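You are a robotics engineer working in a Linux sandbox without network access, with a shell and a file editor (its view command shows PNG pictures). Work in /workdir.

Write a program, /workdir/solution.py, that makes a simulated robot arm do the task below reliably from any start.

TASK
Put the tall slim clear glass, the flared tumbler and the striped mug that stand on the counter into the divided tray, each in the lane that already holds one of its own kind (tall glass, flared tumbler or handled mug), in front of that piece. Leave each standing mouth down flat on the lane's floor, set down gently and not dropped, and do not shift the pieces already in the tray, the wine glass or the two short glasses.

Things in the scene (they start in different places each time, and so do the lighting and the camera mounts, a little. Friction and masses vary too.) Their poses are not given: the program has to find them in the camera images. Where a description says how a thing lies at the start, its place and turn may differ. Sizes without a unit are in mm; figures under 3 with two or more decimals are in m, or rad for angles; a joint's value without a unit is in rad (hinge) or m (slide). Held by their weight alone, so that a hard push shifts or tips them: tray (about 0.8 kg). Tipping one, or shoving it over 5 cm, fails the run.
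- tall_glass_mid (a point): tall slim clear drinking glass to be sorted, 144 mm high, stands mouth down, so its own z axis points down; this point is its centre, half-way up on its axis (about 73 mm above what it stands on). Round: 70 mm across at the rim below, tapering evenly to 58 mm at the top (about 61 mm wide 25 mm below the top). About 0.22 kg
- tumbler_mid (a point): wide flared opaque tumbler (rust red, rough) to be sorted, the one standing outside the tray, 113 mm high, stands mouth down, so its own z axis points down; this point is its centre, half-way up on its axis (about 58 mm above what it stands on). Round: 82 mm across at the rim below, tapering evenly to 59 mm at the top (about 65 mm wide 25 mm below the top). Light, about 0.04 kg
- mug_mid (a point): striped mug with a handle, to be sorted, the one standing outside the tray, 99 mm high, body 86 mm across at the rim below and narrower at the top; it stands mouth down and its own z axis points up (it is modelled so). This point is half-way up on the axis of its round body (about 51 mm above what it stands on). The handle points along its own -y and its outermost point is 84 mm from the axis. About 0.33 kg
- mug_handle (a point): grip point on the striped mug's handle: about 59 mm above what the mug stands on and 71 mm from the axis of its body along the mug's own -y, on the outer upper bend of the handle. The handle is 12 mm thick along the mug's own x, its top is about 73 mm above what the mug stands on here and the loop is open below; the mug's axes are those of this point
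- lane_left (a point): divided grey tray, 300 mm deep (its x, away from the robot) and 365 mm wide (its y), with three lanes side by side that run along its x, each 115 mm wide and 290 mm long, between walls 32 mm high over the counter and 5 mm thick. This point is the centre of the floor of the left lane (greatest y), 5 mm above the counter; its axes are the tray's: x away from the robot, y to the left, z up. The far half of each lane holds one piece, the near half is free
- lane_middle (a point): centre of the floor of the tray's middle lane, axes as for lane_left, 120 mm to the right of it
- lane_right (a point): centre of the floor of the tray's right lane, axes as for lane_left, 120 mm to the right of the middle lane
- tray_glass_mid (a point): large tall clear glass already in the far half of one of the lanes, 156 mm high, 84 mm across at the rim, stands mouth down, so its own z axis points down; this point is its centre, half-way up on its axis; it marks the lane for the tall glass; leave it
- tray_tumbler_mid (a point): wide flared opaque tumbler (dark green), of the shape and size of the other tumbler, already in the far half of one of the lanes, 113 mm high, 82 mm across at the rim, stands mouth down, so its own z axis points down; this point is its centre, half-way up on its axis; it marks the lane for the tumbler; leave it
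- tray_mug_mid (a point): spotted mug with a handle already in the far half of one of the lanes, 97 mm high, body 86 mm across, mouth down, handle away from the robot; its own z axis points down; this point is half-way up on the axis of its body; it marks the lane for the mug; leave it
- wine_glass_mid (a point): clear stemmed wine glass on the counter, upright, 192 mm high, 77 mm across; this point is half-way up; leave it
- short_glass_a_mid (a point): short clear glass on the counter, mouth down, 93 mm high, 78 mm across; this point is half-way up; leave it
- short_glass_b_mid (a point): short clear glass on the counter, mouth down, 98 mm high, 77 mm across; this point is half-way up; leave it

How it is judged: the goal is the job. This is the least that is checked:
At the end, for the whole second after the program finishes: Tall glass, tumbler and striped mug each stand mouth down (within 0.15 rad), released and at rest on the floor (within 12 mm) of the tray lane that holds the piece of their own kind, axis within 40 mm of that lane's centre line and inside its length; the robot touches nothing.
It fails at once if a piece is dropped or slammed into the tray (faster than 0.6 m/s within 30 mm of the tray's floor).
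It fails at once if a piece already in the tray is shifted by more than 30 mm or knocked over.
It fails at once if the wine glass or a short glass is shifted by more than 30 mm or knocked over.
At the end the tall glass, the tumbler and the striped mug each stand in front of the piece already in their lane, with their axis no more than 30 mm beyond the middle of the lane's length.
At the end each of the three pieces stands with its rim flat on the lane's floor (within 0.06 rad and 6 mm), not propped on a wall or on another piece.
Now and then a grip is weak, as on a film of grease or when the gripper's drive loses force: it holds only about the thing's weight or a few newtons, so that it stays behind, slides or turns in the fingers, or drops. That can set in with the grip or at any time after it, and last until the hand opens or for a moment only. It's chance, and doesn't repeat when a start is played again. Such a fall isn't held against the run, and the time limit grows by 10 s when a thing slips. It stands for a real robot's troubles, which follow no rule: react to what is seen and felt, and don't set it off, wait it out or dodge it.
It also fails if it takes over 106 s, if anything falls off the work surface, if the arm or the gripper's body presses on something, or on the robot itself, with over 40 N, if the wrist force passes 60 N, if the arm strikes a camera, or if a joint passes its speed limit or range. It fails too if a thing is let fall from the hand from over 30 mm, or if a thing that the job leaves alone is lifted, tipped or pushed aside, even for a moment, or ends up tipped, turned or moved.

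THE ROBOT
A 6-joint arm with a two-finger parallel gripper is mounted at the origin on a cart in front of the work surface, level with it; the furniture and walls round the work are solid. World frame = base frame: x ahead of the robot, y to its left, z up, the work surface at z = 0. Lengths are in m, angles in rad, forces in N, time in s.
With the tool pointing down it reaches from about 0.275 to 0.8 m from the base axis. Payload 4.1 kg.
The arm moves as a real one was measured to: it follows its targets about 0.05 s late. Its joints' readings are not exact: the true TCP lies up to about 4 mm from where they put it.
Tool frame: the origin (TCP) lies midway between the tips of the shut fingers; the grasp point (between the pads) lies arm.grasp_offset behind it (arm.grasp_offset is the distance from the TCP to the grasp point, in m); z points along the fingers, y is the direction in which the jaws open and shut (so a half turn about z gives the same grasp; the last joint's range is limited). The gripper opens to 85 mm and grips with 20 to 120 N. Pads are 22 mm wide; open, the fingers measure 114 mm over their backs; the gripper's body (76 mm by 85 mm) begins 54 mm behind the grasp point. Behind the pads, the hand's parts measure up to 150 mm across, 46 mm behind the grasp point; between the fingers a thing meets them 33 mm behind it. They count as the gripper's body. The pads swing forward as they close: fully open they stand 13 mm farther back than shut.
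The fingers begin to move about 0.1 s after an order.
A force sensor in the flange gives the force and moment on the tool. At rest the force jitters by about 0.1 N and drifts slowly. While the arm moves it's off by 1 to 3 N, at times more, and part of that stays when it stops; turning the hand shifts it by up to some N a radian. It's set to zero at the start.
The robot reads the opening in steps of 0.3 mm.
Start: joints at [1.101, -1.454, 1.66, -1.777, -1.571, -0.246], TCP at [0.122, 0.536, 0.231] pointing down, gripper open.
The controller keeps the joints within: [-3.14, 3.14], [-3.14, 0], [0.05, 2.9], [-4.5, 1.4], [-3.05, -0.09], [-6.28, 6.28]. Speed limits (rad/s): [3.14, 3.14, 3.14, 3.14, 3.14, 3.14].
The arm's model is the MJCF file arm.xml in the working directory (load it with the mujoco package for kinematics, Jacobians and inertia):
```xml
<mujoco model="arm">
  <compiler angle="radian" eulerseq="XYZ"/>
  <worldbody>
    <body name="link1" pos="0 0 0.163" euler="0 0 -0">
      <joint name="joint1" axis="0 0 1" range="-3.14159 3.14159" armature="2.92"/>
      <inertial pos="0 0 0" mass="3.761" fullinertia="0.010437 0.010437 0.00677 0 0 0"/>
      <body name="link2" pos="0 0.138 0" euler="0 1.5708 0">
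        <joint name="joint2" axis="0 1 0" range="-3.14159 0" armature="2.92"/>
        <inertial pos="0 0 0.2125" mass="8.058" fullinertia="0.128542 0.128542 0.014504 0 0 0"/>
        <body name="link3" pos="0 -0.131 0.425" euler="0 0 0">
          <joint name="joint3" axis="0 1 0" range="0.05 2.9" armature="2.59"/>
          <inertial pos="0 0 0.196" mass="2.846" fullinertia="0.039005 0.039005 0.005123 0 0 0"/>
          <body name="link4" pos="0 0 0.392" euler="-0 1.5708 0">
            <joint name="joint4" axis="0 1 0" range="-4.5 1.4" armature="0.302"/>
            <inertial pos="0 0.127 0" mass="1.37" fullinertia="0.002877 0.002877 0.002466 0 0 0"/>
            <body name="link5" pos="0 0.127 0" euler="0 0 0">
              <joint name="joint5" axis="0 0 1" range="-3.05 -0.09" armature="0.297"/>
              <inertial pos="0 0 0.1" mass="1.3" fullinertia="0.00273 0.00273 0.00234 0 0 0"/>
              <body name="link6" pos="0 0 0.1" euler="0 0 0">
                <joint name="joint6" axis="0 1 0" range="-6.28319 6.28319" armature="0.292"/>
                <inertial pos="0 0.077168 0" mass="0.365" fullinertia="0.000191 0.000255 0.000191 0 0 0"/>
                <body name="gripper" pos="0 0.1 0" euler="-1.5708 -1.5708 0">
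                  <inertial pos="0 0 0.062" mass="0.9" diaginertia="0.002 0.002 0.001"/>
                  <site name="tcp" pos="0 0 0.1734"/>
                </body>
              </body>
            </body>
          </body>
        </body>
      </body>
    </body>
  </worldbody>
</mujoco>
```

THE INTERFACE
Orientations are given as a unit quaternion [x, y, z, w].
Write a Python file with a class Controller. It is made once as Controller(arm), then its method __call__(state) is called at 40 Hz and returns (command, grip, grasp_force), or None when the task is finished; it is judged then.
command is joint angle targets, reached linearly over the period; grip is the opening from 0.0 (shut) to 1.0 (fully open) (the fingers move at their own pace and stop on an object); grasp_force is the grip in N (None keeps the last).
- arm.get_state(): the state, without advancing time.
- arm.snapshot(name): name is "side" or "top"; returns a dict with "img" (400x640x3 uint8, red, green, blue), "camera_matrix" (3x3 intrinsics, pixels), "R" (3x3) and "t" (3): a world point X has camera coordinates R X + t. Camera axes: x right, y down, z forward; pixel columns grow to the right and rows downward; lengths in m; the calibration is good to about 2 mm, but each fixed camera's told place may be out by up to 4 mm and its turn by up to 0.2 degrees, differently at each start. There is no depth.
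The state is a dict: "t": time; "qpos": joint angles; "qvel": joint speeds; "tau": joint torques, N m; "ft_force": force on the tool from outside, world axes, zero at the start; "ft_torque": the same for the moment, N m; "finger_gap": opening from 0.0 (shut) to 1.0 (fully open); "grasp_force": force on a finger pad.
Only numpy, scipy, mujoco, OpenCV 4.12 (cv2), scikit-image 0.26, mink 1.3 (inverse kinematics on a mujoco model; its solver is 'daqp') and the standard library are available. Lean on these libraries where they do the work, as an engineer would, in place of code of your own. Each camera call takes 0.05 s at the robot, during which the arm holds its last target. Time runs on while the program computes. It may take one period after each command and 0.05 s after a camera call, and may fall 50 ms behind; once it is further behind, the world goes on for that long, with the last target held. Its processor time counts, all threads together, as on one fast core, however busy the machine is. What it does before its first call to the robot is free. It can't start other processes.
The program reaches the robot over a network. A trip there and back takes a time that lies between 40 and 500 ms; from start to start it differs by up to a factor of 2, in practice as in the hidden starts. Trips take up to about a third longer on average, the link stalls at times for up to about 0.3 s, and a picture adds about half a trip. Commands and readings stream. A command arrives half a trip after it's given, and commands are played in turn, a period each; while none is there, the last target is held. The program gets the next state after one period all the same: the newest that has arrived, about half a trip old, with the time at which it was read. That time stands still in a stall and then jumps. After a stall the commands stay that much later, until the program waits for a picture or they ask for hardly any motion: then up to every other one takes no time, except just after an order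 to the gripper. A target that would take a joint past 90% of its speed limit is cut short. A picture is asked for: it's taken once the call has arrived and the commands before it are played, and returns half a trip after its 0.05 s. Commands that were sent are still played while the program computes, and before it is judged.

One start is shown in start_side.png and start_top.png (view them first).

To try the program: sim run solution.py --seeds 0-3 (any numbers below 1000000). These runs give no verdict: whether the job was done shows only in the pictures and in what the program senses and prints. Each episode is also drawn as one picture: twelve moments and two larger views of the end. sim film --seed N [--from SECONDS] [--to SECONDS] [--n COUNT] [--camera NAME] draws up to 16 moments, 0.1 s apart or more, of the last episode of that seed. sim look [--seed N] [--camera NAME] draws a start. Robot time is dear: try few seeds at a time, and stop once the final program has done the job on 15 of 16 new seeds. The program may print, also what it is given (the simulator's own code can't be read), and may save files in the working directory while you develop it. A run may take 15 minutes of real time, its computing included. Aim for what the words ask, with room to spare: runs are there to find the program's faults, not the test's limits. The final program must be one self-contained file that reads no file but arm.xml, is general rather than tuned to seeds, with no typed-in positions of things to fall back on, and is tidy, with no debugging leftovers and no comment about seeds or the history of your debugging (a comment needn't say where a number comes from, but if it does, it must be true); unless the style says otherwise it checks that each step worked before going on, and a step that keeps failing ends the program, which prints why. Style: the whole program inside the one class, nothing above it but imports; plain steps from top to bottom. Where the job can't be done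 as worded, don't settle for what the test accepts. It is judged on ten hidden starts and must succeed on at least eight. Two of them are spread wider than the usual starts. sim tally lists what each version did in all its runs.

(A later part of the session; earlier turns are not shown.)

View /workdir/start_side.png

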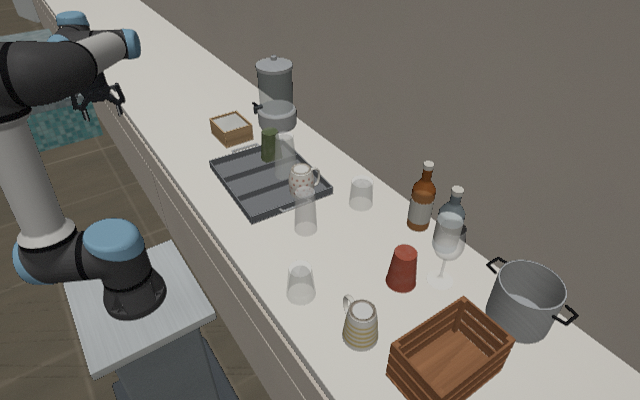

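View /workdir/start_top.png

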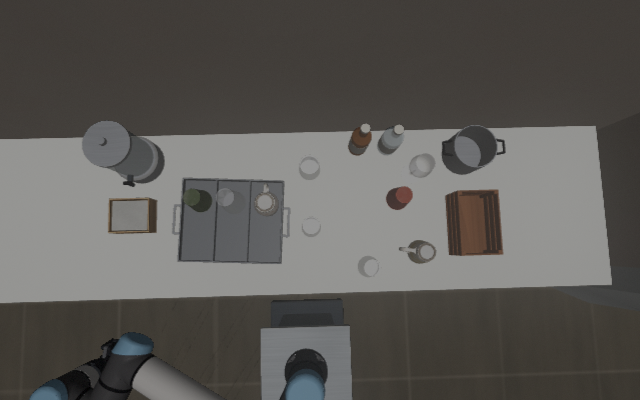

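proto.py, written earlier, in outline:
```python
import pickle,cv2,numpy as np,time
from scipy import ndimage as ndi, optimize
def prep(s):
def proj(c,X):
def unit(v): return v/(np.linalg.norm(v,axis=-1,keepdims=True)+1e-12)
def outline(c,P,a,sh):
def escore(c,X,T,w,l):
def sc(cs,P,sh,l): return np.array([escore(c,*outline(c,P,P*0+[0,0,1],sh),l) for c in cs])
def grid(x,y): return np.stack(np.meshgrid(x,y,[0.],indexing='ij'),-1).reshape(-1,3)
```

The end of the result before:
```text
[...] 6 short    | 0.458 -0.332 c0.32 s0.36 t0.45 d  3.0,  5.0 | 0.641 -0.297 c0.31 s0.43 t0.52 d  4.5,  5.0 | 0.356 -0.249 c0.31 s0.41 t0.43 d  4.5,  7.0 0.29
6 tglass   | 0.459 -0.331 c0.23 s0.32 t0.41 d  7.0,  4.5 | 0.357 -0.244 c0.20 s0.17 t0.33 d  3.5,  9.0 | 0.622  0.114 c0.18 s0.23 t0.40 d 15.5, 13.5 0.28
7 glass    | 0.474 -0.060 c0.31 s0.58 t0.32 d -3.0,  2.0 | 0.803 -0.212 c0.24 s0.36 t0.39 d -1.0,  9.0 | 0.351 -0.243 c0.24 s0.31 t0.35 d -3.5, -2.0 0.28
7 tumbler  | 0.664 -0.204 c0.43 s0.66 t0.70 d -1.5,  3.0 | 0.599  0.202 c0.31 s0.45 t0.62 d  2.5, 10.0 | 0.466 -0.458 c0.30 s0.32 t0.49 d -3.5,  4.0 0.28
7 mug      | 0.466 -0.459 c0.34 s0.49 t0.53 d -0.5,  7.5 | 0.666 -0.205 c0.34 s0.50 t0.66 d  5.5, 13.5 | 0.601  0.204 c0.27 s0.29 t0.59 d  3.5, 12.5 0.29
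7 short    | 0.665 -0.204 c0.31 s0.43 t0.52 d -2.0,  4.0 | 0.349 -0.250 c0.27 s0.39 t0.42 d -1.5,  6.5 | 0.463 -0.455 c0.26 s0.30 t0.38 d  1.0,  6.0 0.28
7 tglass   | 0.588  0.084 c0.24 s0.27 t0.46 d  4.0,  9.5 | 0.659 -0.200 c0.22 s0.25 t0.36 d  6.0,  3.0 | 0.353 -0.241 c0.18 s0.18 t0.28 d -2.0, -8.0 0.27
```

```bash
cd /workdir; cat > fitshape.py <<'E'
from proto import *
def back(c,uv,z):
    C=c['C']; d=c['R'].T@np.linalg.solve(c['camera_matrix'],[*uv,1]); return C+d*(z-C[2])/d[2]
tum=[(.561,-.103),(.505,-.231),(.472,-.158),(.578,-.257),(.587,-.275),(.568,-.142),(.64,-.297),(.664,-.204)]
CS=[]
for i in range(8):
    d=pickle.load(open(f'data/s{i}.pkl','rb')); cs=[prep(d[n]) for n in ('side','top')]
    ps=[refine([c],np.r_[tum[i],0.001],SH['tumbler'])[0] for c in cs]; m=np.mean(ps,0)
    for c,p in zip(cs,ps): c['C']=c['C']+m-p; c['t']=-c['R']@c['C']
    CS.append(cs)
T=dict(mug=([(588,137),(1669,255),(738,711),(1667,665),(726,1051),(1566,998),(662,1523),(1689,1511)],(.099,.043,.030,False),.001),
tmug=([(446,168),(1324,160),(342,621),(1248,617),(353,1016),(1407,997),(273,1425),(1230,1447)],(.097,.043,.032,False),.006),
tglass=([(365,146),(1242,153),(407,636),(1380,598),(276,1000),(1335,982),(330,1415),(1371,1440)],(.156,.042,.03,False),.006),
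sa=([(524,117),(1467,97),(519,529),(1485,549),(514,973),(1499,979),(498,1376),(1482,1372)],(.095,.0385,.033,True),.001),
sb=([(627,324),(1570,320),(618,728),(1575,742),(611,1178),(1572,1168),(611,1582),(1568,1581)],(.095,.0385,.03,True),.001),
wine=([(757,148),(1704,112),(735,530),(1724,552),(706,968),(1701,956),(750,1403),(1678,1391)],(.07,.0385,.031,True),.122))
rows=[]
for k,(uv,sh,z0) in T.items():
    P=[np.r_[back(cs[1],(u%960/2+70,v%420/2+105),z0+sh[0])[:2],z0] for cs,(u,v) in zip(CS,uv)]
    for it in range(3):
        P=[refine(cs,p,sh)[0] for cs,p in zip(CS,P)]
        r=optimize.minimize(lambda x:-np.mean([sc(cs,p[None],(*x,sh[3]),0) for cs,p in zip(CS,P)]),sh[:3],method='Nelder-Mead',options=dict(xatol=1e-4,fatol=1e-3))
        sh=(*r.x,sh[3])
    print(k,r.x,r.fun,np.round([sc(cs,p[None],sh,0).mean() for cs,p in zip(CS,P)],2)); print(np.array(P)[:,:2].T)
    row=[]
    for i in (0,1,4):
      for c in CS[i]:
        u=proj(c,P[i]+[0,0,sh[0]/2-z0/4]).astype(int)-36
        im=cv2.resize(c['img'][u[1]:u[1]+72,u[0]:u[0]+72],(288,288),interpolation=cv2.INTER_CUBIC)
        X,_,w=outline(c,P[i][None],np.array([[0,0,1.]]),sh)
        for q in proj(c,X[0][w[0]>0]): cv2.circle(im,tuple(((q-u+.5)*4).astype(int)),1,(0,0,255),-1)
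        row.append(im)
    rows.append(np.hstack(row))
cv2.imwrite('pics/t.png',np.vstack(rows)[...,::-1])
E
python fitshape.py
```

View /workdir/pics/t.png

```text
mug [0.0953 0.0429 0.0326] -0.5895925745519404 [0.56 0.62 0.59 0.59 0.55 0.62 0.64 0.55]
[[ 0.6928  0.4567  0.3984  0.4809  0.5635  0.6484  0.4615  0.4653]
 [-0.1795 -0.4073 -0.4475 -0.3935 -0.438  -0.2315 -0.3304 -0.4535]]
tmug [0.096  0.0418 0.026 ] -0.3817757795865292 [0.35 0.37 0.37 0.42 0.35 0.44 0.36 0.39]
[[0.6354 0.6341 0.5714 0.5746 0.6342 0.6553 0.6184 0.5825]
 [0.0717 0.1783 0.2432 0.3308 0.2019 0.0463 0.3566 0.3312]]
tglass [0.1547 0.0415 0.0292] -0.36975990827967514 [0.37 0.39 0.38 0.42 0.34 0.34 0.32 0.4 ]
[[0.6618 0.6332 0.5384 0.5974 0.6589 0.6681 0.6271 0.5862]
 [0.1932 0.3028 0.1173 0.0932 0.313  0.1665 0.2369 0.0837]]
sa [0.0908 0.0385 0.032 ] -0.4456643377991302 [0.39 0.45 0.5  0.47 0.49 0.43 0.47 0.37]
[[ 0.7277  0.7343  0.7338  0.6917  0.7121  0.6882  0.721   0.7148]
 [-0.0682 -0.0672 -0.077  -0.0877 -0.0819 -0.1165 -0.0395 -0.1061]]
sb [0.097  0.0377 0.0278] -0.45978561980019217 [0.48 0.47 0.45 0.49 0.45 0.43 0.47 0.44]
[[ 0.3735  0.3465  0.3739  0.3524  0.3495  0.3487  0.3581  0.3481]
 [-0.2436 -0.2352 -0.239  -0.2331 -0.2344 -0.2328 -0.244  -0.246 ]]
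wine [0.0699 0.0384 0.0318] -0.4421232981556062 [0.45 0.4  0.43 0.43 0.47 0.41 0.47 0.48]
[[ 0.6602  0.6824  0.6961  0.662   0.6874  0.6971  0.6592  0.6568]
 [-0.4395 -0.4466 -0.4285 -0.4668 -0.3842 -0.4424 -0.4513 -0.4106]]
```

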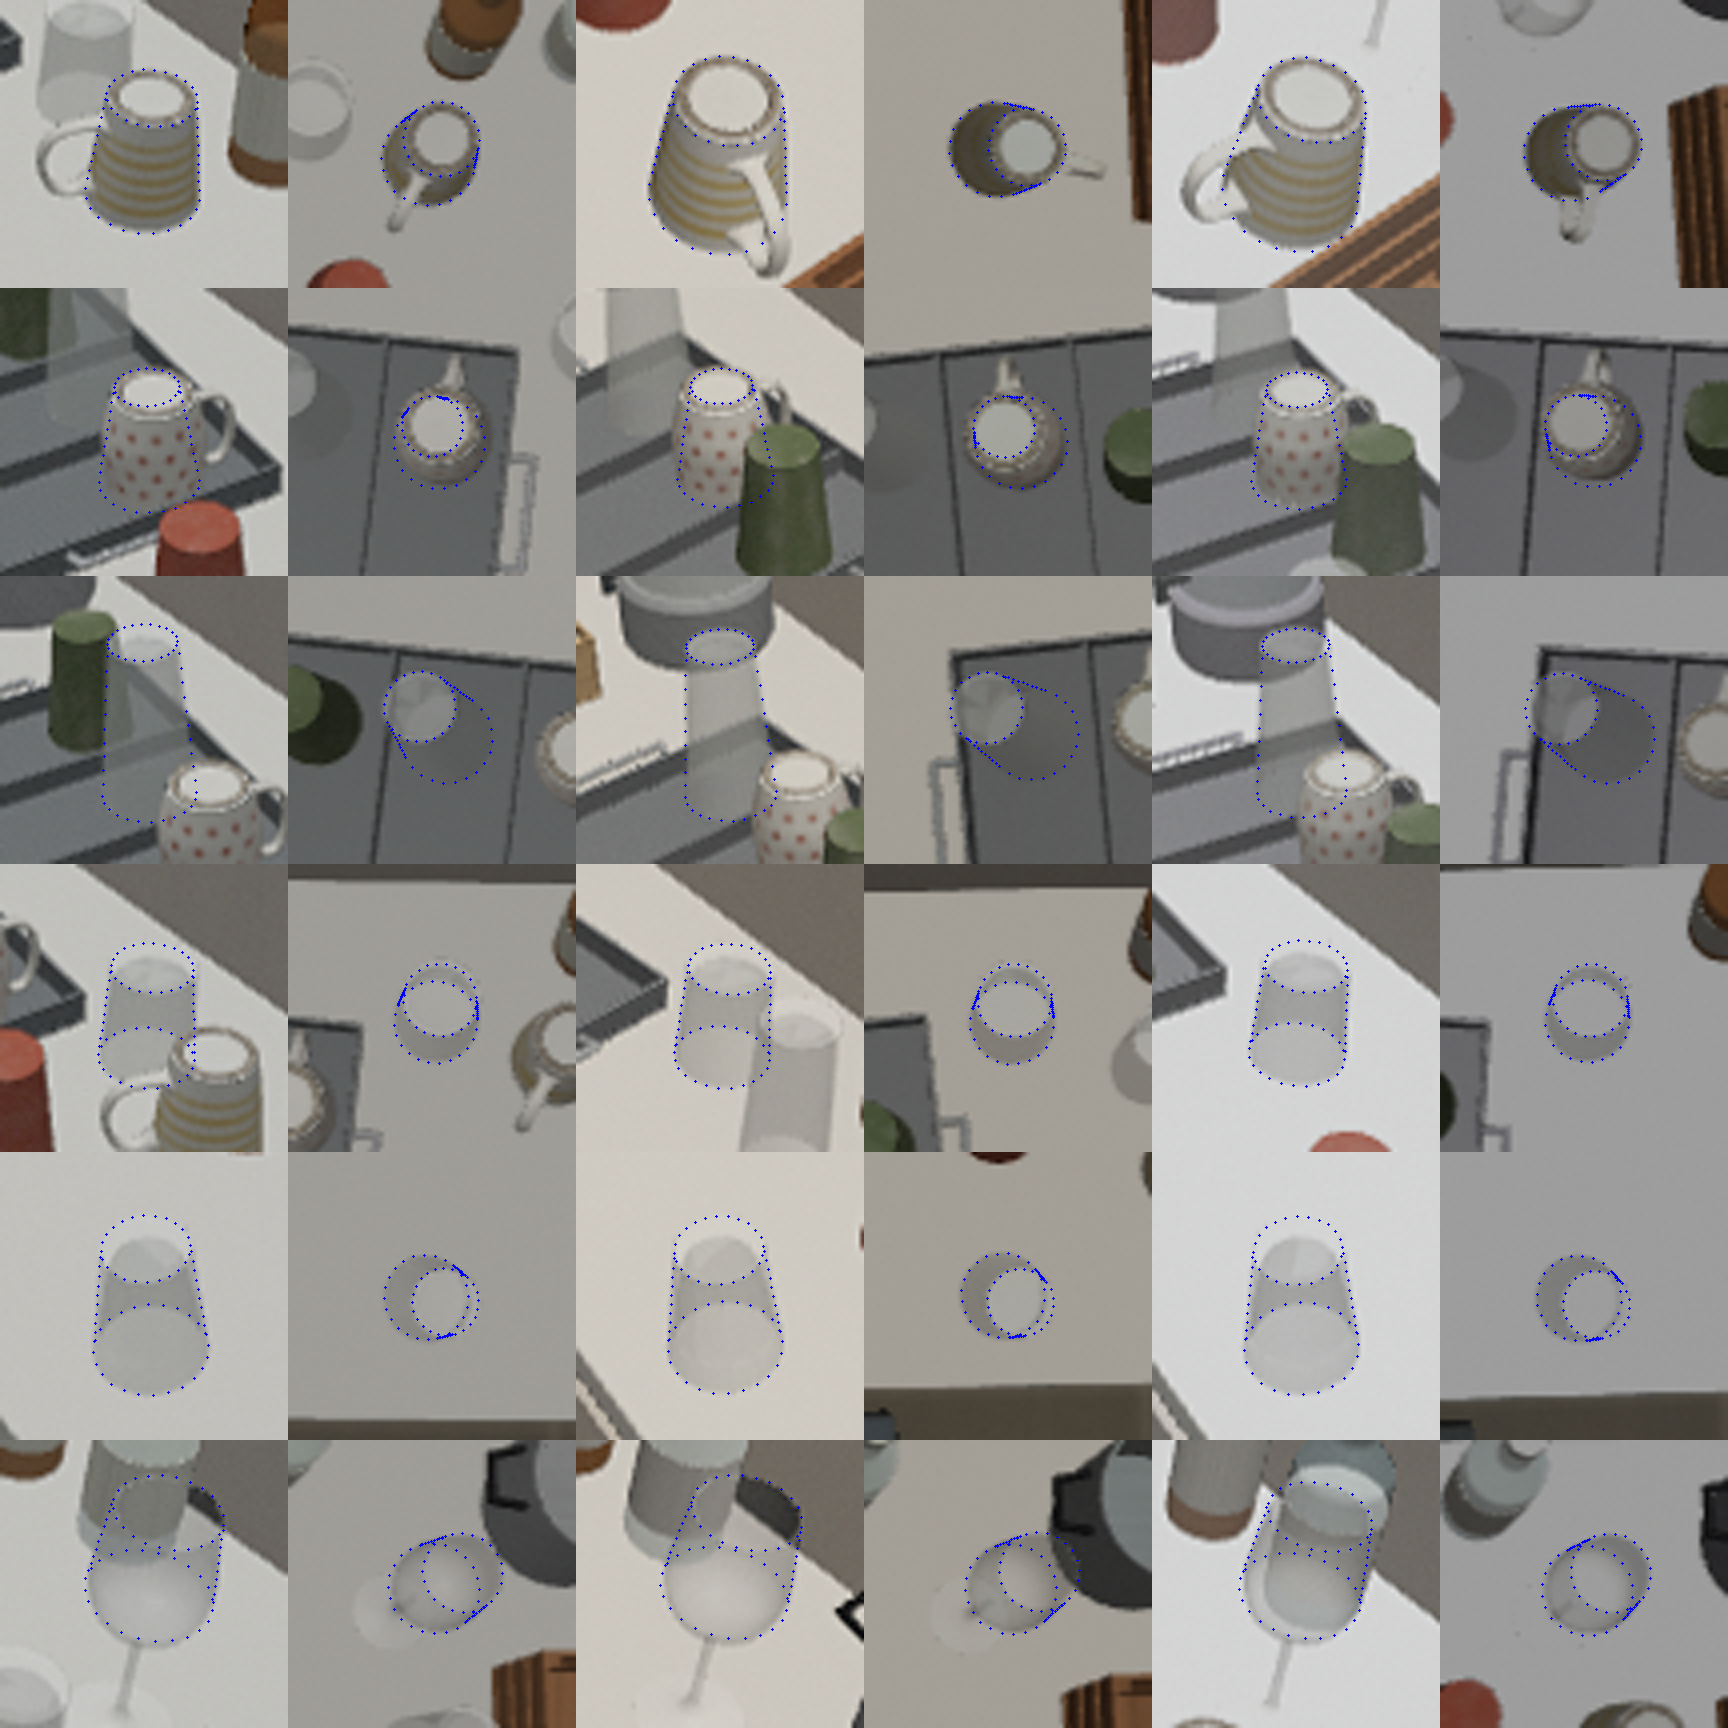

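```bash
cd /workdir; cat > solution.py <<'E'
from functools import partial
from types import SimpleNamespace

import cv2
import mink
import mujoco
import numpy as np
from scipy import ndimage
from scipy.spatial.transform import Rotation
from skimage.graph import MCP_Geometric
from skimage.morphology import remove_small_holes


class Controller:
    """Sorts the tall glass, the tumbler and the striped mug into their lanes of the tray.

    Things are found by matching their outlines to the edges in both pictures. Each piece is
    gripped from above, carried low round the other things, set down by feel and looked at again.

    A thing's pose is [x, y, z, yaw, tilt x, tilt y] of its rim's centre; the hand's pose is the
    same for the grasp point. The tilt is a rotation vector, zero for mouth or fingers down.
    """

    PERIOD = 0.025
    OPENING = 0.085
    GRIP_FORCE = 30.0
    TRIES = 4

    # Height, radius at the rim, radius at the top. The wine glass's is that of its upper bowl.
    CONES = {
        "glass": (0.144, 0.035, 0.029),
        "tumbler": (0.113, 0.041, 0.0295),
        "mug": (0.096, 0.043, 0.0326),
        "tray glass": (0.155, 0.042, 0.029),
        "tray tumbler": (0.113, 0.041, 0.0295),
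        "tray mug": (0.097, 0.043, 0.026),
        "short glass a": (0.092, 0.039, 0.032),
        "short glass b": (0.098, 0.038, 0.028),
        "wine glass": (0.070, 0.0385, 0.032),
    }
    PIECES = ("glass", "tumbler", "mug")
    GRIP_HEIGHT = {"glass": 0.121, "tumbler": 0.092, "mug": 0.079}  # grasp point over the rim
    HANDLE = np.array([[0.036, 0.078], [0.052, 0.076], [0.068, 0.068],  # radius, height
                       [0.080, 0.052], [0.081, 0.034], [0.068, 0.020], [0.048, 0.018]])
    WINE_BOWL_Z = 0.122
    FLOOR_Z, WALL_Z = 0.005, 0.032
    LANES = (0.12, 0.0, -0.12)

    # The open hand as discs: x, y, radius, height of the underside over the grasp point.
    HAND = [(0, 0.047, 0.013, -0.019), (0, -0.047, 0.013, -0.019),
            (0, 0.051, 0.016, 0.015), (0, -0.051, 0.016, 0.015),
            (0, 0.056, 0.020, 0.030), (0, -0.056, 0.020, 0.030), (0, 0, 0.048, 0.033)]
    LIFTS = (0.052, 0.085, 0.125, 0.175, 0.225, 0.290)  # heights at which a rim may be carried
    TRAVEL_Z = 0.31
    PARK = np.array([0.17, 0.32, TRAVEL_Z, 0, 0, 0])  # the arm hides nothing from here
    MAP_ORIGIN, MAP_SHAPE, CELL = np.array([0.18, -0.8]), (384, 800), 0.002

    class Failed(Exception):
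        """The job cannot go on."""

    def __init__(self, arm):
        cv2.setNumThreads(1)
        self.arm = arm
        self.model = mujoco.MjModel.from_xml_path("arm.xml")
        self.commanded = mink.Configuration(self.model)
        self.measured = mink.Configuration(self.model)
        self.task = mink.FrameTask("tcp", "site", position_cost=1.0, orientation_cost=0.3)
        self.limits = [mink.ConfigurationLimit(self.model)]
        self.cells = self.MAP_ORIGIN + self.CELL * np.moveaxis(np.indices(self.MAP_SHAPE), 0, -1)
        self.camera_shifts = np.zeros((2, 3))
        self.things, self.lane = {}, {}
        self.grip = 1.0
        self.steps = self.job()

    def __call__(self, state):
        self.state = state
        try:
            return next(self.steps, None)
        except self.Failed as why:
            print(f"Stopped at {state['t']:.1f} s: {why}")
            return None

    # ------------------------------------------------------------------ the job

    def job(self):
        self.commanded.update(np.array(self.state["qpos"]))
        self.hand = self.measured_hand()
        self.survey()
        tries = dict.fromkeys(self.PIECES, 0)
        while waiting := [name for name in self.PIECES if not self.is_sorted(name)]:
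            name, route = self.choose(waiting)
            tries[name] += 1
            if tries[name] > self.TRIES:
                raise self.Failed(f"the {name} is not in its lane after {self.TRIES} tries")
            yield from self.transfer(name, route)
            left_at = self.hand.copy()
            yield from self.withdraw()
            self.look()
            self.find_again(name, left_at)
        self.say("all three pieces stand in their lanes")

    def transfer(self, name, route):
        """One try at taking a piece along a route; it ends with the hand open."""
        if not (yield from self.reach(route[0])):
            self.say(f"the fingers met something on the way down to the {name}")
            return
        if not (yield from self.close_on(name)):
            self.say(f"the fingers did not close on the {name}")
        elif not (yield from self.carry(name, route)):
            self.say(f"the {name} slipped")
            yield from self.rescue(name, route)
        elif not (yield from self.set_down(route[-1])):
            self.say(f"the {name} did not meet the floor where expected")
        yield from self.let_go()

    def reach(self, grasp):
        """Bring the open hand round a piece; false if it touches anything."""
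        near = self.backed_off(grasp, 0.045)
        yield from self.move(self.swing(self.hand, near) + [near], 0.5)
        yield from self.settle()
        return (yield from self.move([grasp], 0.04, stop=self.force_watch(10.0)))

    def close_on(self, name):
        """Shut the fingers; true if they stop at the width of the piece."""
        self.grip = 0.0
        yield from self.wait_for_fingers(lambda: self.state["grasp_force"] > 1 or self.gap() < 0.04)
        self.held_gap = self.gap()
        _, rim, top = self.CONES[name]
        return 2 * top - 0.005 < self.held_gap < 2 * rim

    def carry(self, name, route):
        """Lift the piece and take it to above its place; false if it slides in the fingers."""
        return ((yield from self.move(route[1:2], 0.12, stop=self.slipped))
                and (yield from self.move(route[2:-1], 0.2, turn=1.3, stop=self.slipped)))

    def set_down(self, goal):
        """Lower the piece until it is felt to stand; true if that is at the goal's height."""
        yield from self.move([self.raised(goal, 0.045)], 0.12, stop=self.slipped)
        yield from self.settle()
        if (yield from self.move([self.raised(goal, 0.007)], 0.04, stop=self.force_watch(6.0))):
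            yield from self.settle()
            yield from self.feel_down(goal[2] - 0.008, 0.008)
        return abs(self.hand[2] - goal[2]) < 0.0075

    def feel_down(self, lowest, speed):
        """Creep down until the piece is pushed from below, then take the push off it."""
        unloaded = self.state["ft_force"][2]
        while self.state["ft_force"][2] - unloaded < 4.0 and self.gap() > 0.04:
            height = self.measured_hand()[2]
            if height < lowest + 0.0005:
                return
            self.hand[2] = max(self.hand[2] - speed * self.PERIOD, height - speed * 0.3, lowest)
            yield self.command(self.hand)
        self.hand[2] = self.measured_hand()[2]
        yield self.command(self.hand)

    def rescue(self, name, route):
        """Stand a sliding piece on the nearest free spot of its route."""
        yield from self.settle()
        if self.gap() < 0.04:
            return
        free = self.clearances(route, self.discs(name, route[0]), [0.008], name)[0].min(0) > 0.008
        free[[0, -1]] = True
        here = 1 + np.linalg.norm(route[1:-1, :2] - self.hand[:2], axis=1).argmin()
        there = min(np.flatnonzero(free), key=lambda i: abs(i - here))
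        step = 1 if there > here else -1
        spot = route[there].copy()
        if np.linalg.norm(spot[:2] - self.hand[:2]) > 0.001:
            way = np.clip(np.arange(here, there + step, step), 1, len(route) - 2)
            yield from self.move(route[way], 0.12, turn=1.0)
            yield from self.settle()
        yield from self.feel_down(self.ground(spot) + self.GRIP_HEIGHT[name] - 0.008, 0.025)

    def let_go(self):
        self.grip = 1.0
        if not (yield from self.wait_for_fingers(lambda: self.gap() > self.OPENING - 0.003)):
            raise self.Failed("the fingers do not open")

    def withdraw(self):
        """Back out along the fingers and leave the cameras' view."""
        clear = self.backed_off(self.hand, 0.05)
        park = self.PARK.copy()
        park[3] = np.clip(self.hand[3], -np.pi / 2, np.pi / 2)
        yield from self.move([clear], 0.15)
        yield from self.move(self.swing(clear, park), 0.5)
        yield from self.settle()

    def is_sorted(self, name):
        pose = self.things[name]
        x, y = self.to_tray(pose)
        return -0.125 < x < 0 and abs(y - self.lane[name]) < 0.028 and not pose[4:].any()

    def say(self, text):
        print(f"{self.state['t']:5.1f} s: {text}")

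    # ------------------------------------------------------------------ moving and feeling

    def command(self, pose):
        """The order that puts the hand at a pose."""
        self.hand = np.array(pose)
        turn = self.rotation(pose) @ np.diag([1.0, -1.0, -1.0])
        tcp = pose[:3] + self.arm.grasp_offset * turn[:, 2]
        self.task.set_target(mink.SE3.from_rotation_and_translation(mink.SO3.from_matrix(turn), tcp))
        for _ in range(2):
            step = mink.solve_ik(self.commanded, [self.task], 1.0, "daqp", 1e-6, limits=self.limits)
            self.commanded.integrate_inplace(step, 1.0)
        if np.linalg.norm(self.task.compute_error(self.commanded)) > 0.005:
            raise self.Failed(f"the arm cannot reach {np.round(pose[:3], 3)}")
        return self.commanded.q.copy(), self.grip, self.GRIP_FORCE

    def move(self, poses, speed, turn=1.8, stop=lambda: False):
        """Go smoothly through the poses; brake and return false if `stop` comes true."""
        path = np.vstack([self.hand, *poses])
        legs = np.diff(path, axis=0)
        times = np.maximum(np.linalg.norm(legs[:, :3], axis=1) / speed,
                           np.linalg.norm(legs[:, 3:], axis=1) / turn)
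        ticks = np.r_[0, np.cumsum(times + 1e-9)] / self.PERIOD
        blend = 9 if speed > 0.15 else 5
        path = self.interpolate(np.arange(-blend, ticks[-1] + blend + 1), ticks, path)
        path = ndimage.gaussian_filter1d(path, blend / 2, axis=0, mode="nearest", radius=blend)
        for tick, pose in enumerate(path):
            yield self.command(pose)
            if stop():
                braking = tick + np.cumsum(np.linspace(1, 0, 2 + int(speed * 30))[1:])
                for slowing in self.interpolate(braking, np.arange(len(path)), path):
                    yield self.command(slowing)
                return False
        return True

    def swing(self, start, end):
        """Poses that lead round the base, high over everything, from above one to above another."""
        ends = np.array([start, end])
        poses = np.linspace(start, end, 12)
        radius = np.linspace(*np.hypot(ends[:, 0], ends[:, 1]), 12)
        bearing = np.linspace(*np.arctan2(ends[:, 1], ends[:, 0]), 12)
        poses[:, :3] = np.c_[radius * np.cos(bearing), radius * np.sin(bearing), [self.TRAVEL_Z] * 12]
        return list(poses)

    def settle(self):
        """Hold until the readings show the arm at rest on its target."""
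        for _ in range(120):
            yield self.command(self.hand)
            if (np.abs(self.state["qpos"] - self.commanded.q).max() < 0.002
                    and np.abs(self.state["qvel"]).max() < 0.02):
                return
        raise self.Failed("the arm does not come to its target")

    def wait_for_fingers(self, arrived):
        """Hold until `arrived` is true and the opening has stopped changing."""
        gap, since = self.gap(), self.state["t"]
        for _ in range(100):
            yield self.command(self.hand)
            if abs(self.gap() - gap) > 0.0004 or not arrived():
                gap, since = self.gap(), self.state["t"]
            elif self.state["t"] - since > 0.15:
                return True
        return False

    def force_watch(self, limit):
        """A test of whether the wrist force has changed from what it is now."""
        start = np.array(self.state["ft_force"])
        return lambda: np.linalg.norm(self.state["ft_force"] - start) > limit

    def gap(self):
        return self.state["finger_gap"] * self.OPENING

    def slipped(self):
        """All the pieces taper upward, so the fingers close further when one slides down."""
        return self.gap() < self.held_gap - 0.0011

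    def measured_hand(self):
        self.measured.update(np.array(self.state["qpos"]))
        tcp = self.measured.get_transform_frame_to_world("tcp", "site").as_matrix()
        point = tcp[:3, 3] - self.arm.grasp_offset * tcp[:3, 2]
        return np.r_[point, np.arctan2(tcp[1, 0], tcp[0, 0]), 0, 0]

    # ------------------------------------------------------------------ planning

    def choose(self, waiting):
        """The piece to move next and its route: farthest lane first, unless it is hemmed in."""
        options = []
        for name in sorted(waiting, key=lambda name: -self.lane[name]):
            grasp, room = self.plan_grasp(name)
            route = self.plan_route(name, grasp, self.plan_place(name, grasp))
            options.append((max(0.008 - room, 0), route[:, 2].max() - self.GRIP_HEIGHT[name], name, route))
            if room >= 0.008 and options[-1][1] < self.LIFTS[0] + 0.001:
                break
        _, _, name, route = min(options, key=lambda option: option[:2])
        self.say(f"fetching the {name} from {np.round(self.things[name][:2], 3)}")
        return name, route

    def plan_grasp(self, name):
        """The grasp from above that leaves the hand most room, and that room."""
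        piece = self.things[name]
        turns = np.radians(np.arange(-45, 46, 5) if name == "mug" else np.arange(-90, 90, 5))
        grasps = np.tile(self.backed_off(piece, self.GRIP_HEIGHT[name]), (len(turns), 1))
        grasps[:, 3] = ((piece if name == "mug" else self.tray)[3] + turns + np.pi / 2) % np.pi - np.pi / 2
        room = self.clearances(grasps, self.HAND, [grasps[0, 2]], name)[0].min(0)
        best = (np.minimum(room, 0.02) - 0.008 * np.abs(turns)).argmax()
        return grasps[best], room[best]

    def plan_place(self, name, grasp):
        """The hand's pose in the lane's near half that leaves piece and hand most room."""
        poses = self.from_tray(self.grid(np.arange(-0.1, -0.04, 0.002),
                                         self.lane[name] + np.linspace(-0.004, 0.004, 5),
                                         self.FLOOR_Z + self.GRIP_HEIGHT[name],
                                         np.radians(np.arange(-180, 180, 5))))
        turn = (poses[:, 3] - grasp[3] + np.pi) % (2 * np.pi) - np.pi
        poses[:, 3] = grasp[3] + turn
        room = self.clearances(poses, self.discs(name, grasp), [0.008], name)[0]
        least = -0.004 * np.log(np.exp(-room / 0.004).sum(0))
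        best = (least - 0.0007 * np.abs(turn)).argmax()
        if room[:, best].min() < 0.002:
            raise self.Failed(f"there is no room for the {name} in its lane")
        return poses[best]

    def plan_route(self, name, grasp, place):
        """Poses from grasp to place that keep the piece low and well away from other things."""
        discs = self.discs(name, grasp)
        low, high = sorted([grasp[1], place[1]])
        axes = (np.arange(0.26, 0.78, 0.01), np.arange(low - 0.1, high + 0.1, 0.01),
                grasp[3] + np.linspace(-np.pi, np.pi, 25))
        shape = tuple(map(len, axes))
        poses = self.grid(axes[0], axes[1], 0, axes[2])
        room = self.clearances(poses, discs, [0.02, *self.LIFTS[::2]], name).min(1)
        cost = 1 + np.array([1.5, 30, 30, 30]) @ np.clip((0.04 - room) / 0.025, 0, 1) ** 2
        cost += 60 * np.clip((0.1 - self.edge_distance.flat[self.cell_index(poses)]) / 0.05, 0, 2) ** 2
        cost += 200 * (np.abs(np.hypot(poses[:, 0], poses[:, 1]) - 0.55) > 0.22)
        start, goal = (tuple(np.abs(axis - value).argmin() for axis, value in zip(axes, pose[[0, 1, 3]]))
                       for pose in (grasp, place))
        search = MCP_Geometric(cost.reshape(shape), sampling=(1, 1, 2))
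        search.find_costs([start], [goal])
        route = poses.reshape(*shape, 6)[tuple(np.transpose(search.traceback(goal)))]
        route = np.vstack([[grasp] * 4, route[1:-1], [place] * 4])
        route = ndimage.gaussian_filter1d(route, 1.5, axis=0, mode="nearest", radius=3)

        from_ends = np.minimum(*(np.linalg.norm(route[:, :2] - end[:2], axis=1) for end in (grasp, place)))
        safe = self.clearances(route, discs, self.LIFTS, name).min(1) > np.clip(from_ends / 2, 0.006, 0.015)
        safe[-1] = True
        lift = ndimage.maximum_filter1d(np.array(self.LIFTS)[safe.argmax(0)], 11)
        route[:, 2] = ndimage.uniform_filter1d(lift, 5) + self.GRIP_HEIGHT[name]
        return np.vstack([grasp, route, place])

    def discs(self, name, grasp):
        """The hand and the piece in it as discs, with heights over the piece's rim."""
        discs = [(x, y, radius, z + self.GRIP_HEIGHT[name]) for x, y, radius, z in self.HAND]
        discs.append((0, 0, self.CONES[name][1], 0))
        if name == "mug":
            turn = self.things[name][3] - grasp[3]
            discs += [(out * np.cos(turn), out * np.sin(turn), 0.009, 0.01) for out in (0.06, 0.076)]
        return discs

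    def clearances(self, poses, discs, lifts, ignore):
        """Sideways distances [lift, disc, pose] to whatever reaches up to each disc."""
        heights = self.height_map(ignore)
        cos, sin = np.cos(poses[:, 3]), np.sin(poses[:, 3])
        room, fields = np.empty((len(lifts), len(discs), len(poses)), np.float32), {}
        for j, (x, y, radius, z) in enumerate(discs):
            cells = self.cell_index(poses[:, :2] + np.c_[x * cos - y * sin, x * sin + y * cos])
            for i, lift in enumerate(lifts):
                if lift + z not in fields:
                    fields[lift + z] = self.distance_inside(heights < max(lift + z - 0.008, 0.001))
                room[i, j] = fields[lift + z].take(cells) - radius
        return room

    def height_map(self, ignore):
        heights = self.clutter.copy()
        for name, pose in self.things.items():
            if name != ignore:
                for part in self.parts(name, pose):
                    corners = (part[:, 1::-1] - self.MAP_ORIGIN[::-1]) / self.CELL
                    covered = self.hull_mask(self.MAP_SHAPE, corners)
                    heights[covered] = np.maximum(heights[covered], part[:, 2].max())
        return heights

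    # ------------------------------------------------------------------ finding things

    def survey(self):
        """Find the tray, what each lane holds, the things on the counter and the clutter."""
        self.look()
        self.find_counter()
        self.find_tray()
        self.find_lanes()
        spots = self.grid(np.arange(0.26, 0.86, 0.008), np.arange(-0.68, 0.68, 0.008), 0, 0)
        spots = spots[(self.edge_distance.flat[self.cell_index(spots)] > 0.02) & (self.ground(spots) == 0)]
        for name in ("tumbler", "mug", "glass", "short glass b", "short glass a", "wine glass"):
            poses = self.raised(spots, self.WINE_BOWL_Z if name == "wine glass" else 0)
            for view in self.views:
                middles = self.raised(poses, self.CONES[name][0] / 2)[None, :, :3]
                poses = poses[self.sample(view, view.busy, middles)[0] > 0]
            pose, score = self.find(name, poses)
            if score < 0.25:
                raise self.Failed(f"cannot find the {name}")
            self.things[name] = pose
            if name == "tumbler":
                self.things[name] = self.align_cameras(partial(self.cone_outline, name), pose)
        self.find_handle()
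        self.find_clutter()

    def find_counter(self):
        """How far each map cell lies inside the counter's edge."""
        top = self.views[1]
        bare = self.sample(top, top.busy, np.dstack([self.cells, np.zeros(self.MAP_SHAPE)])) == 0
        labels, _ = ndimage.label(bare)
        sizes = np.bincount(labels[bare])
        corners = np.argwhere(np.isin(labels, np.flatnonzero(sizes > sizes.max() / 10)))[:, ::-1]
        self.edge_distance = self.distance_inside(self.hull_mask(self.MAP_SHAPE, corners))

    def find_tray(self):
        top = self.views[1]
        poses = self.grid(np.arange(0.38, 0.76, 0.01), np.arange(-0.5, 0.55, 0.01), 0,
                          np.radians(np.arange(-36, 37, 3)))
        for corner in self.grid([-0.12, 0.12], [-0.15, 0, 0.15], self.FLOOR_Z, 0)[:, None, :3]:
            points = self.to_world(poses, corner)[:, 0]
            pixels = self.project(top, points).T[::-1]
            poses = poses[ndimage.map_coordinates(top.busy, pixels, order=0) > 0]
        self.tray, score = self.best_fit(self.tray_outline, poses, [0.004, 0.004, 0, 0.02, 0, 0])
        if score < 0.2:
            raise self.Failed("cannot find the tray")
        self.tray = self.align_cameras(self.tray_outline, self.tray, turn=0.01)

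    def align_cameras(self, outline, pose, turn=0.0):
        """Shift the cameras so that both see a thing midway between where each put it."""
        seen = np.array([self.refine(outline, pose, [0.003, 0.003, 0, turn, 0, 0], [view])[0]
                         for view in self.views])
        pose = np.average(seen, axis=0, weights=[0.45, 0.55])
        for view, total, shift in zip(self.views, self.camera_shifts, (pose - seen)[:, :3]):
            view.centre += shift
            total += shift
        return pose

    def find_lanes(self):
        """The green piece marks the tumbler's lane, the white one the mug's, the last the glass's."""
        top, free = self.views[1], list(self.LANES)
        red, green, blue = np.moveaxis(top.relative, 2, 0)
        marks = {"tumbler": (green > 1.05 * red) & (green > 1.15 * blue), "mug": red > 0.6, "glass": red >= 0}
        for name, mark in marks.items():
            fits = []
            for lane in free:
                poses = self.from_tray(self.grid(np.arange(0.01, 0.115, 0.005),
                                                 lane + np.linspace(-0.02, 0.02, 9), self.FLOOR_Z, 0))
                tops = self.raised(poses, self.CONES["tray " + name][0])[None, :, :3]
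                marked = self.sample(top, mark.astype(np.uint8), tops)[0] > 0
                fits.append((*self.find("tray " + name, poses[marked]), lane))
            pose, score, lane = max(fits, key=lambda fit: fit[1])
            if score < 0.15:
                raise self.Failed(f"cannot tell which lane holds a {name}")
            self.things["tray " + name], self.lane[name] = pose, lane
            free.remove(lane)

    def find(self, name, poses):
        """The best fit of a standing thing near any of the poses that nothing else takes up."""
        for other, pose in self.things.items():
            if other != name:
                poses = poses[np.linalg.norm(poses[:, :2] - pose[:2], axis=1) > 0.055]
        if "glass" in name and len(poses):
            top = self.views[1]
            through = self.sample(top, top.relative, self.to_world(poses, self.ring(0.025, 0.01)))
            poses = poses[((through.min(2) > 0.66).mean(1) > 0.7) | (self.ground(poses) > 0)]
        return self.best_fit(partial(self.cone_outline, name), poses, [0.002, 0.002, 0, 0, 0, 0])

    def find_handle(self):
        poses = np.tile(self.things["mug"], (180, 1))
        poses[:, 3] = np.radians(np.arange(-180, 180, 2))
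        scores = self.match(self.handle_outline, poses, self.views)
        self.things["mug"] = poses[ndimage.gaussian_filter1d(scores, 1.5, mode="wrap").argmax()]

    def find_clutter(self):
        """Map the tray's walls, and all unnamed things as columns that show in both pictures."""
        side, top = self.views
        box = self.grid([-0.152, 0.152], [-0.215, 0.215], [0, self.WALL_Z], 0)[:, :3]
        parts = [part for name, pose in self.things.items() for part in self.parts(name, pose)]
        known = np.any([self.hull_mask(top.busy.shape, self.project(top, part))
                        for part in parts + [self.to_world(self.tray, box)]], axis=0)
        unknown = top.solid * ~ndimage.binary_dilation(known, iterations=4)
        cells = self.cells[::2, ::2]
        standing, heights = self.edge_distance[::2, ::2] > 0, np.zeros(cells.shape[:2], np.float32)
        for z in np.arange(0.005, 0.28, 0.015):
            points = np.dstack([cells, np.full(heights.shape, z)])
            standing &= (self.sample(top, unknown, points) > 0) & (self.sample(side, side.busy, points) > 0)
            heights[standing] = z + 0.01
        self.clutter = np.kron(ndimage.grey_opening(heights, 3), np.ones((2, 2), np.float32))
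        x, y = np.abs(np.moveaxis(self.to_tray(self.cells), 2, 0))
        self.clutter[(x < 0.15) & (y < 0.1825) | (x < 0.055) & (y < 0.21)] = self.WALL_Z
        self.clutter[(x < 0.144) & ((y < 0.0565) | (np.abs(y - 0.12) < 0.0565))] = 0

    def find_again(self, name, near):
        """See where a piece has ended up after the hand left it."""
        span = np.arange(-0.1, 0.1, 0.006)
        poses = self.grid(near[0] + span, near[1] + span, 0, 0)
        poses[:, 2] = self.ground(poses)
        pose, score = self.find(name, poses)
        if score < 0.25:
            raise self.Failed(f"the {name} is not standing where the hand left it")
        self.things[name] = pose
        if name == "mug":
            self.find_handle()
        x, y = 1000 * (self.to_tray(pose) - [0, self.lane[name]])
        self.say(f"the {name} is at ({x:.0f}, {y:.0f}) mm from its lane's centre, match {score:.2f}")

    # ------------------------------------------------------------------ matching outlines

    def look(self):
        shots = [self.arm.snapshot(camera) for camera in ("side", "top")]
        self.views = [self.make_view(shot, shift) for shot, shift in zip(shots, self.camera_shifts)]

    def make_view(self, shot, shift):
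        """A picture's camera, its edges, and where it differs from the bare counter."""
        view = SimpleNamespace(matrix=shot["camera_matrix"] @ shot["R"],
                               centre=shift - shot["R"].T @ shot["t"])
        image = cv2.GaussianBlur(shot["img"].astype(np.float32), (0, 0), 0.6)

        # Edge directions as doubled angles, scaled so that faint glass counts like dark china.
        dx, dy = cv2.Scharr(image, -1, 1, 0) / 32, cv2.Scharr(image, -1, 0, 1) / 32
        xx, yy, xy = (product @ np.full(3, 1 / 3, np.float32) for product in (dx * dx, dy * dy, dx * dy))
        scale = 0.3 * (xx + yy) + 0.7 * cv2.dilate(xx + yy, None) + 4
        edges = np.dstack([(xx - yy) / scale, 2 * xy / scale])
        view.sharp, view.soft = (cv2.GaussianBlur(edges, (0, 0), blur) for blur in (0.5, 1.2))

        # The counter's colour is a smooth surface fitted to the commonest colour of the work area.
        rows, columns = image.shape[:2]
        pixels = self.project(view, np.insert(self.cells[::8, ::8].reshape(-1, 2), 2, 0, axis=1))
        u, v = pixels[((pixels >= 0) & (pixels < [columns, rows])).all(1)].astype(int).T
        b, a = np.indices((rows, columns), np.float32) / columns
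        terms = np.dstack([np.ones_like(a), a, b, a * a, a * b, b * b])
        colours = image[v, u]
        expected = np.median(colours, axis=0)
        for tolerance in (0.12, 0.06, 0.03):
            bare = np.abs(colours / expected - 1).max(1) < tolerance
            weights = np.linalg.lstsq(terms[v, u][bare], colours[bare], rcond=None)[0]
            expected = terms[v, u] @ weights
        view.relative = image / np.maximum(terms @ weights, 1)
        differs = cv2.inRange(view.relative, (0.94,) * 3, (1.06,) * 3) == 0
        busy = cv2.morphologyEx((differs | (xx + yy > 6)).astype(np.uint8), cv2.MORPH_CLOSE, np.ones((5, 5)))
        view.busy = remove_small_holes(busy > 0, max_size=500).astype(np.uint8)
        view.solid = cv2.erode(view.busy, None)
        return view

    def match(self, outline, poses, views, soft=False):
        """For each pose, how well the pictures' edges run along the outline (1 at best)."""
        total = 0
        for view in views:
            points, tangents, visible = outline(poses, view.centre)
            along = self.unit(self.project(view, points + 0.001 * tangents) - self.project(view, points))
            edges = self.sample(view, view.soft if soft else view.sharp, points)
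            u, v = along[..., 0], along[..., 1]
            agreement = edges[..., 0] * (v * v - u * u) - edges[..., 1] * 2 * u * v
            total = total + (agreement * visible).sum(1) / visible.sum(1)
        return total / len(views)

    def best_fit(self, outline, poses, steps):
        """Refine the few best, distinct poses; return the winner and its match."""
        fits = [(None, -1.0)]
        if len(poses):
            scores = np.concatenate([self.match(outline, poses[i:i + 500], self.views, soft=True)
                                     for i in range(0, len(poses), 500)])
        while len(poses) and len(fits) <= 5:
            best = poses[scores.argmax()]
            fits.append(self.refine(outline, best, steps, self.views))
            apart = np.linalg.norm(poses[:, :3] - best[:3], axis=1) > 0.015
            poses, scores = poses[apart], scores[apart]
        return max(fits, key=lambda fit: fit[1])

    def refine(self, outline, pose, steps, views):
        """Search ever finer grids round a pose, along the coordinates that have a step."""
        offsets = self.grid(*(step * np.arange(-3, 4) if step else 0 for step in steps))
        for scale in (1, 0.4, 0.15):
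            poses = pose + scale * offsets
            scores = self.match(outline, poses, views)
            pose = poses[scores.argmax()]
        return pose, scores.max()

    def cone_outline(self, name, poses, eye):
        """Points, tangents and visibility of a cone's two end circles and two flanks."""
        height, rim, top = self.CONES[name]
        clear = name.startswith(("glass", "short"))
        axis, sight = self.rotation(poses)[:, :, 2], eye - poses[:, :3]
        above = (sight * axis).sum(1, keepdims=True)
        toward = self.unit(sight - above * axis)
        across = np.cross(axis, toward)
        grazing = (rim - (rim - top) / height * above) / ((sight * toward).sum(1, keepdims=True) + 1e-9)
        circle = np.tile(np.linspace(0, 2 * np.pi, 24, endpoint=False), (len(poses), 1))
        flank = np.tile(np.arccos(np.clip(grazing, -1, 1)), 10)
        angle = np.hstack([circle, circle, flank, -flank])[..., None]
        share = np.r_[np.zeros(24), np.ones(24), np.tile(np.linspace(0.08, 0.92, 10), 2)][:, None]
        outward = np.cos(angle) * toward[:, None] + np.sin(angle) * across[:, None]
        points = poses[:, None, :3] + share * height * axis[:, None] + (rim + (top - rim) * share) * outward
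        tangents = np.cross(axis[:, None], outward)
        tangents[:, 48:] = axis[:, None] + (top - rim) / height * outward[:, 48:]
        facing = (np.cos(circle) > grazing) | clear
        return points, tangents, np.hstack([facing | (above < 0), facing | (above > height),
                                            np.tile(np.abs(grazing) < 1, 10)])

    def handle_outline(self, poses, eye):
        """The two edges that the mug's handle shows, taken as a bent rod."""
        line = self.interpolate(np.linspace(0, 6, 25), np.arange(7), np.insert(self.HANDLE, 1, 0, axis=1))
        line = self.to_world(poses, line)
        tangents = self.unit(np.gradient(line, axis=1))
        aside = 0.0055 * self.unit(np.cross(tangents, eye - line))
        return np.hstack([line + aside, line - aside]), np.hstack([tangents] * 2), np.ones((len(poses), 50))

    def tray_outline(self, poses, eye):
        """The upper and lower edge of each wall, as seen from the side that faces the eye."""
        eye = np.einsum("ni,nij->nj", eye - poses[:, :3], self.rotation(poses))
        walls = [(0, x, 0.17) for x in (-0.1475, 0.1475)] + [(1, y, 0.135) for y in (-0.18, -0.06, 0.06, 0.18)]
        points, tangents = [], []
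        for normal, place, reach in walls:
            face = 0.0025 * np.sign(eye[:, normal, None] - place)
            for offset, z in ((face, self.FLOOR_Z / 2), (-face if abs(place) > 0.1 else face, self.WALL_Z)):
                edge = np.full((len(poses), 10, 3), z)
                edge[..., normal], edge[..., 1 - normal] = place + offset, np.linspace(-reach, reach, 10)
                points.append(edge)
                tangents += [np.eye(3)[1 - normal]] * 10
        tangents = self.to_world(poses, np.array(tangents)) - poses[:, None, :3]
        return self.to_world(poses, np.hstack(points)), tangents, np.ones(tangents.shape[:2])

    # ------------------------------------------------------------------ geometry

    def parts(self, name, pose):
        """Sets of points whose convex hulls cover a thing."""
        height, rim, top = self.CONES[name]
        parts = [np.vstack([self.ring(rim, 0), self.ring(top, height)])]
        if name == "wine glass":
            parts.append(np.vstack([self.ring(rim, 0), self.ring(rim, -self.WINE_BOWL_Z)]))
        if "mug" in name:
            parts.append(np.vstack([np.insert(self.HANDLE + 0.003, 1, y, axis=1) for y in (-0.007, 0.007)]))
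        return [self.to_world(pose, part) for part in parts]

    def ground(self, poses):
        """The height of the tray's floor or of the counter under poses."""
        return self.FLOOR_Z * (np.abs(self.to_tray(poses)) < [0.15, 0.1825]).all(-1)

    def to_tray(self, poses):
        return (poses[..., :2] - self.tray[:2]) @ self.rotation(self.tray)[:2, :2]

    def from_tray(self, poses):
        return np.c_[self.to_world(self.tray, poses[:, :3]), poses[:, 3] + self.tray[3], poses[:, 4:]]

    def to_world(self, poses, points):
        return poses[..., None, :3] + points @ np.swapaxes(self.rotation(poses), -1, -2)

    def backed_off(self, pose, distance):
        return np.r_[pose[:3] + distance * self.rotation(pose)[:, 2], pose[3:]]

    def cell_index(self, points):
        cells = np.rint((points[:, :2] - self.MAP_ORIGIN) / self.CELL).astype(int)
        return np.ravel_multi_index(cells.T, self.MAP_SHAPE, mode="clip")

    def distance_inside(self, mask):
        return self.CELL * np.minimum(cv2.distanceTransform(mask.astype(np.uint8), cv2.DIST_L2, 5), 500)

    def sample(self, view, image, points):
        pixels = self.project(view, points).astype(np.float32)
        return cv2.remap(image, pixels, None, cv2.INTER_LINEAR, borderMode=cv2.BORDER_REPLICATE)

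    @staticmethod
    def project(view, points):
        pixels = (points - view.centre) @ view.matrix.T
        return pixels[..., :2] / pixels[..., 2:]

    @staticmethod
    def rotation(poses):
        tilt = Rotation.from_rotvec(poses[..., [4, 5, 3]] * [1, 1, 0])
        return tilt.as_matrix() @ Rotation.from_rotvec(poses[..., 3:4] * [0, 0, 1]).as_matrix()

    @staticmethod
    def raised(poses, height):
        return poses + [0, 0, height, 0, 0, 0]

    @staticmethod
    def grid(x, y, z, yaw, tilt_x=0.0, tilt_y=0.0):
        return np.stack(np.meshgrid(x, y, z, yaw, tilt_x, tilt_y, indexing="ij"), -1).reshape(-1, 6)

    @staticmethod
    def ring(radius, z):
        angles = np.linspace(0, 2 * np.pi, 24, endpoint=False)
        return np.c_[radius * np.cos(angles), radius * np.sin(angles), np.full(24, z)]

    @staticmethod
    def hull_mask(shape, points):
        hull = cv2.convexHull(np.ascontiguousarray(np.rint(points), np.int32))
        return cv2.fillConvexPoly(np.zeros(shape, np.uint8), hull, 1) > 0

    @staticmethod
    def interpolate(at, knots, rows):
        return np.column_stack([np.interp(at, knots, column) for column in rows.T])

    @staticmethod
    def unit(vectors):
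        return vectors / (np.linalg.norm(vectors, axis=-1, keepdims=True) + 1e-12)
E
cat > off.py <<'E'
import sys,pickle,time,cv2,numpy as np
from solution import Controller
np.set_printoptions(precision=3,suppress=True,linewidth=200)
class Arm:
    grasp_offset=.0187
    def __init__(s,d): s.d=d
    def snapshot(s,n): return s.d[n]
class C(Controller):
    def find(s,n,p):
        r=super().find(n,p); s.sc.append(f"{n.replace('glass','g').replace('tumbler','t').replace('tray ','T').replace('short ','s')}:{r[1]:.2f}"); return r
    def say(s,t): pass
def load(f):
    c=C(Arm(pickle.load(open(f,'rb')))); c.sc=[]; c.state=dict(t=0,qpos=np.array([1.101, -1.454, 1.66, -1.777, -1.571, -0.246])); return c
if __name__=='__main__':
  rows=[]
  for f in sys.argv[1:]:
    c=load(f); t=time.process_time()
    try: c.survey()
    except c.Failed as e: print(f,'FAIL',e,c.sc); continue
    print(f,'%.1fs'%(time.process_time()-t),' '.join(c.sc),'tray',c.tray[[0,1,3]],c.match(c.tray_outline,c.tray[None],c.views),np.round(c.camera_shifts[0,:2]*1e3,1))
    im=cv2.resize(c.arm.d['top']['img'][105:315,70:550],None,fx=2,fy=2,interpolation=cv2.INTER_CUBIC); v=c.views[1]
    ol=[c.cone_outline(n,p[None],v.centre) for n,p in c.things.items()]+[c.tray_outline(c.tray[None],v.centre),c.handle_outline(c.things['mug'][None],v.centre)]
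    for X,_,w in ol:
        for q in c.project(v,X[0][w[0]>0]): cv2.circle(im,tuple(((q-[70,105]+.5)*2).astype(int)),0,(0,255,255),-1)
    H=cv2.applyColorMap(np.uint8(np.clip(c.height_map(None)/.3,0,1)*255),cv2.COLORMAP_TURBO)[...,::-1].copy(); H[c.edge_distance==0]=0
    w=list(c.PIECES); o=''
    while w:
        t=time.process_time(); n,r=c.choose(w); w.remove(n)
        o+=f"   {n} {time.process_time()-t:.1f}s room {c.plan_grasp(n)[1]:.3f} lift {r[:,2].max()-c.GRIP_HEIGHT[n]:.3f} at {c.to_tray(r[-1])-[0,c.lane[n]]} {c.clearances(r[-1:],c.discs(n,r[0]),[.008],n).min():.3f}"
        px=lambda p: np.int32((p[...,1::-1]-c.MAP_ORIGIN[::-1])/c.CELL)
        cv2.polylines(H,[px(r)],False,(255,255,255))
        for p in [*r[::12],r[-1]]: cv2.polylines(H,[px(c.to_world(p,np.array([[0,.057,0],[0,-.057,0]])))],False,(255,0,255))
        p=r[-1].copy(); p[2]=.005; p[3]=c.things[n][3]+r[-1,3]-r[0,3]; c.things[n]=p
    print(o)
    rows.append(np.hstack([im,cv2.resize(H[::-1,::-1],(875,420))]))
  print(c.measured_hand())
  for k in range(0,len(rows),4): cv2.imwrite(f'pics/o{k//4}.png',np.vstack(rows[k:k+4])[...,::-1])
E
OMP_NUM_THREADS=1 python off.py data/s?.pkl
```

```text
Traceback (most recent call last):
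  File "/workdir/off.py", line 18, in <module>
    try: c.survey()
         ~~~~~~~~^^
  File "/workdir/solution.py", line 383, in survey
    self.find_lanes()
    ~~~~~~~~~~~~~~~^^
  File "/workdir/solution.py", line 444, in find_lanes
    fits.append((*self.find("tray " + name, poses[marked]), lane))
                  ~~~~~~~~~^^^^^^^^^^^^^^^^^^^^^^^^^^^^^^^
  File "/workdir/off.py", line 10, in find
    r=super().find(n,p); s.sc.append(f"{n.replace('glass','g').replace('tumbler','t').replace('tray ','T').replace('short ','s')}:{r[1]:.2f}"); return r
  File "/workdir/solution.py", line 460, in find
    return self.best_fit(partial(self.cone_outline, name), poses, [0.002, 0.002, 0, 0, 0, 0])
           ~~~~~~~~~~~~~^^^^^^^^^^^^^^^^^^^^^^^^^^^^^^^^^^^^^^^^^^^^^^^^^^^^^^^^^^^^^^^^^^^^^
  File "/workdir/solution.py", line 555, in best_fit
    scores = np.concatenate([self.match(outline, poses[i:i + 500], self.views, soft=True)
                             ~~~~~~~~~~^^^^^^^^^^^^^^^^^^^^^^^^^^^^^^^^^^^^^^^^^^^^^^^^^^
  File "/workdir/solution.py", line 548, in match
    total = total + (agreement * visible).sum(1) / visible.sum(1)
                     ~~~~~~~~~~^~~~~~~~~
ValueError: operands could not be broadcast together with shapes (119,68) (119,58)
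```

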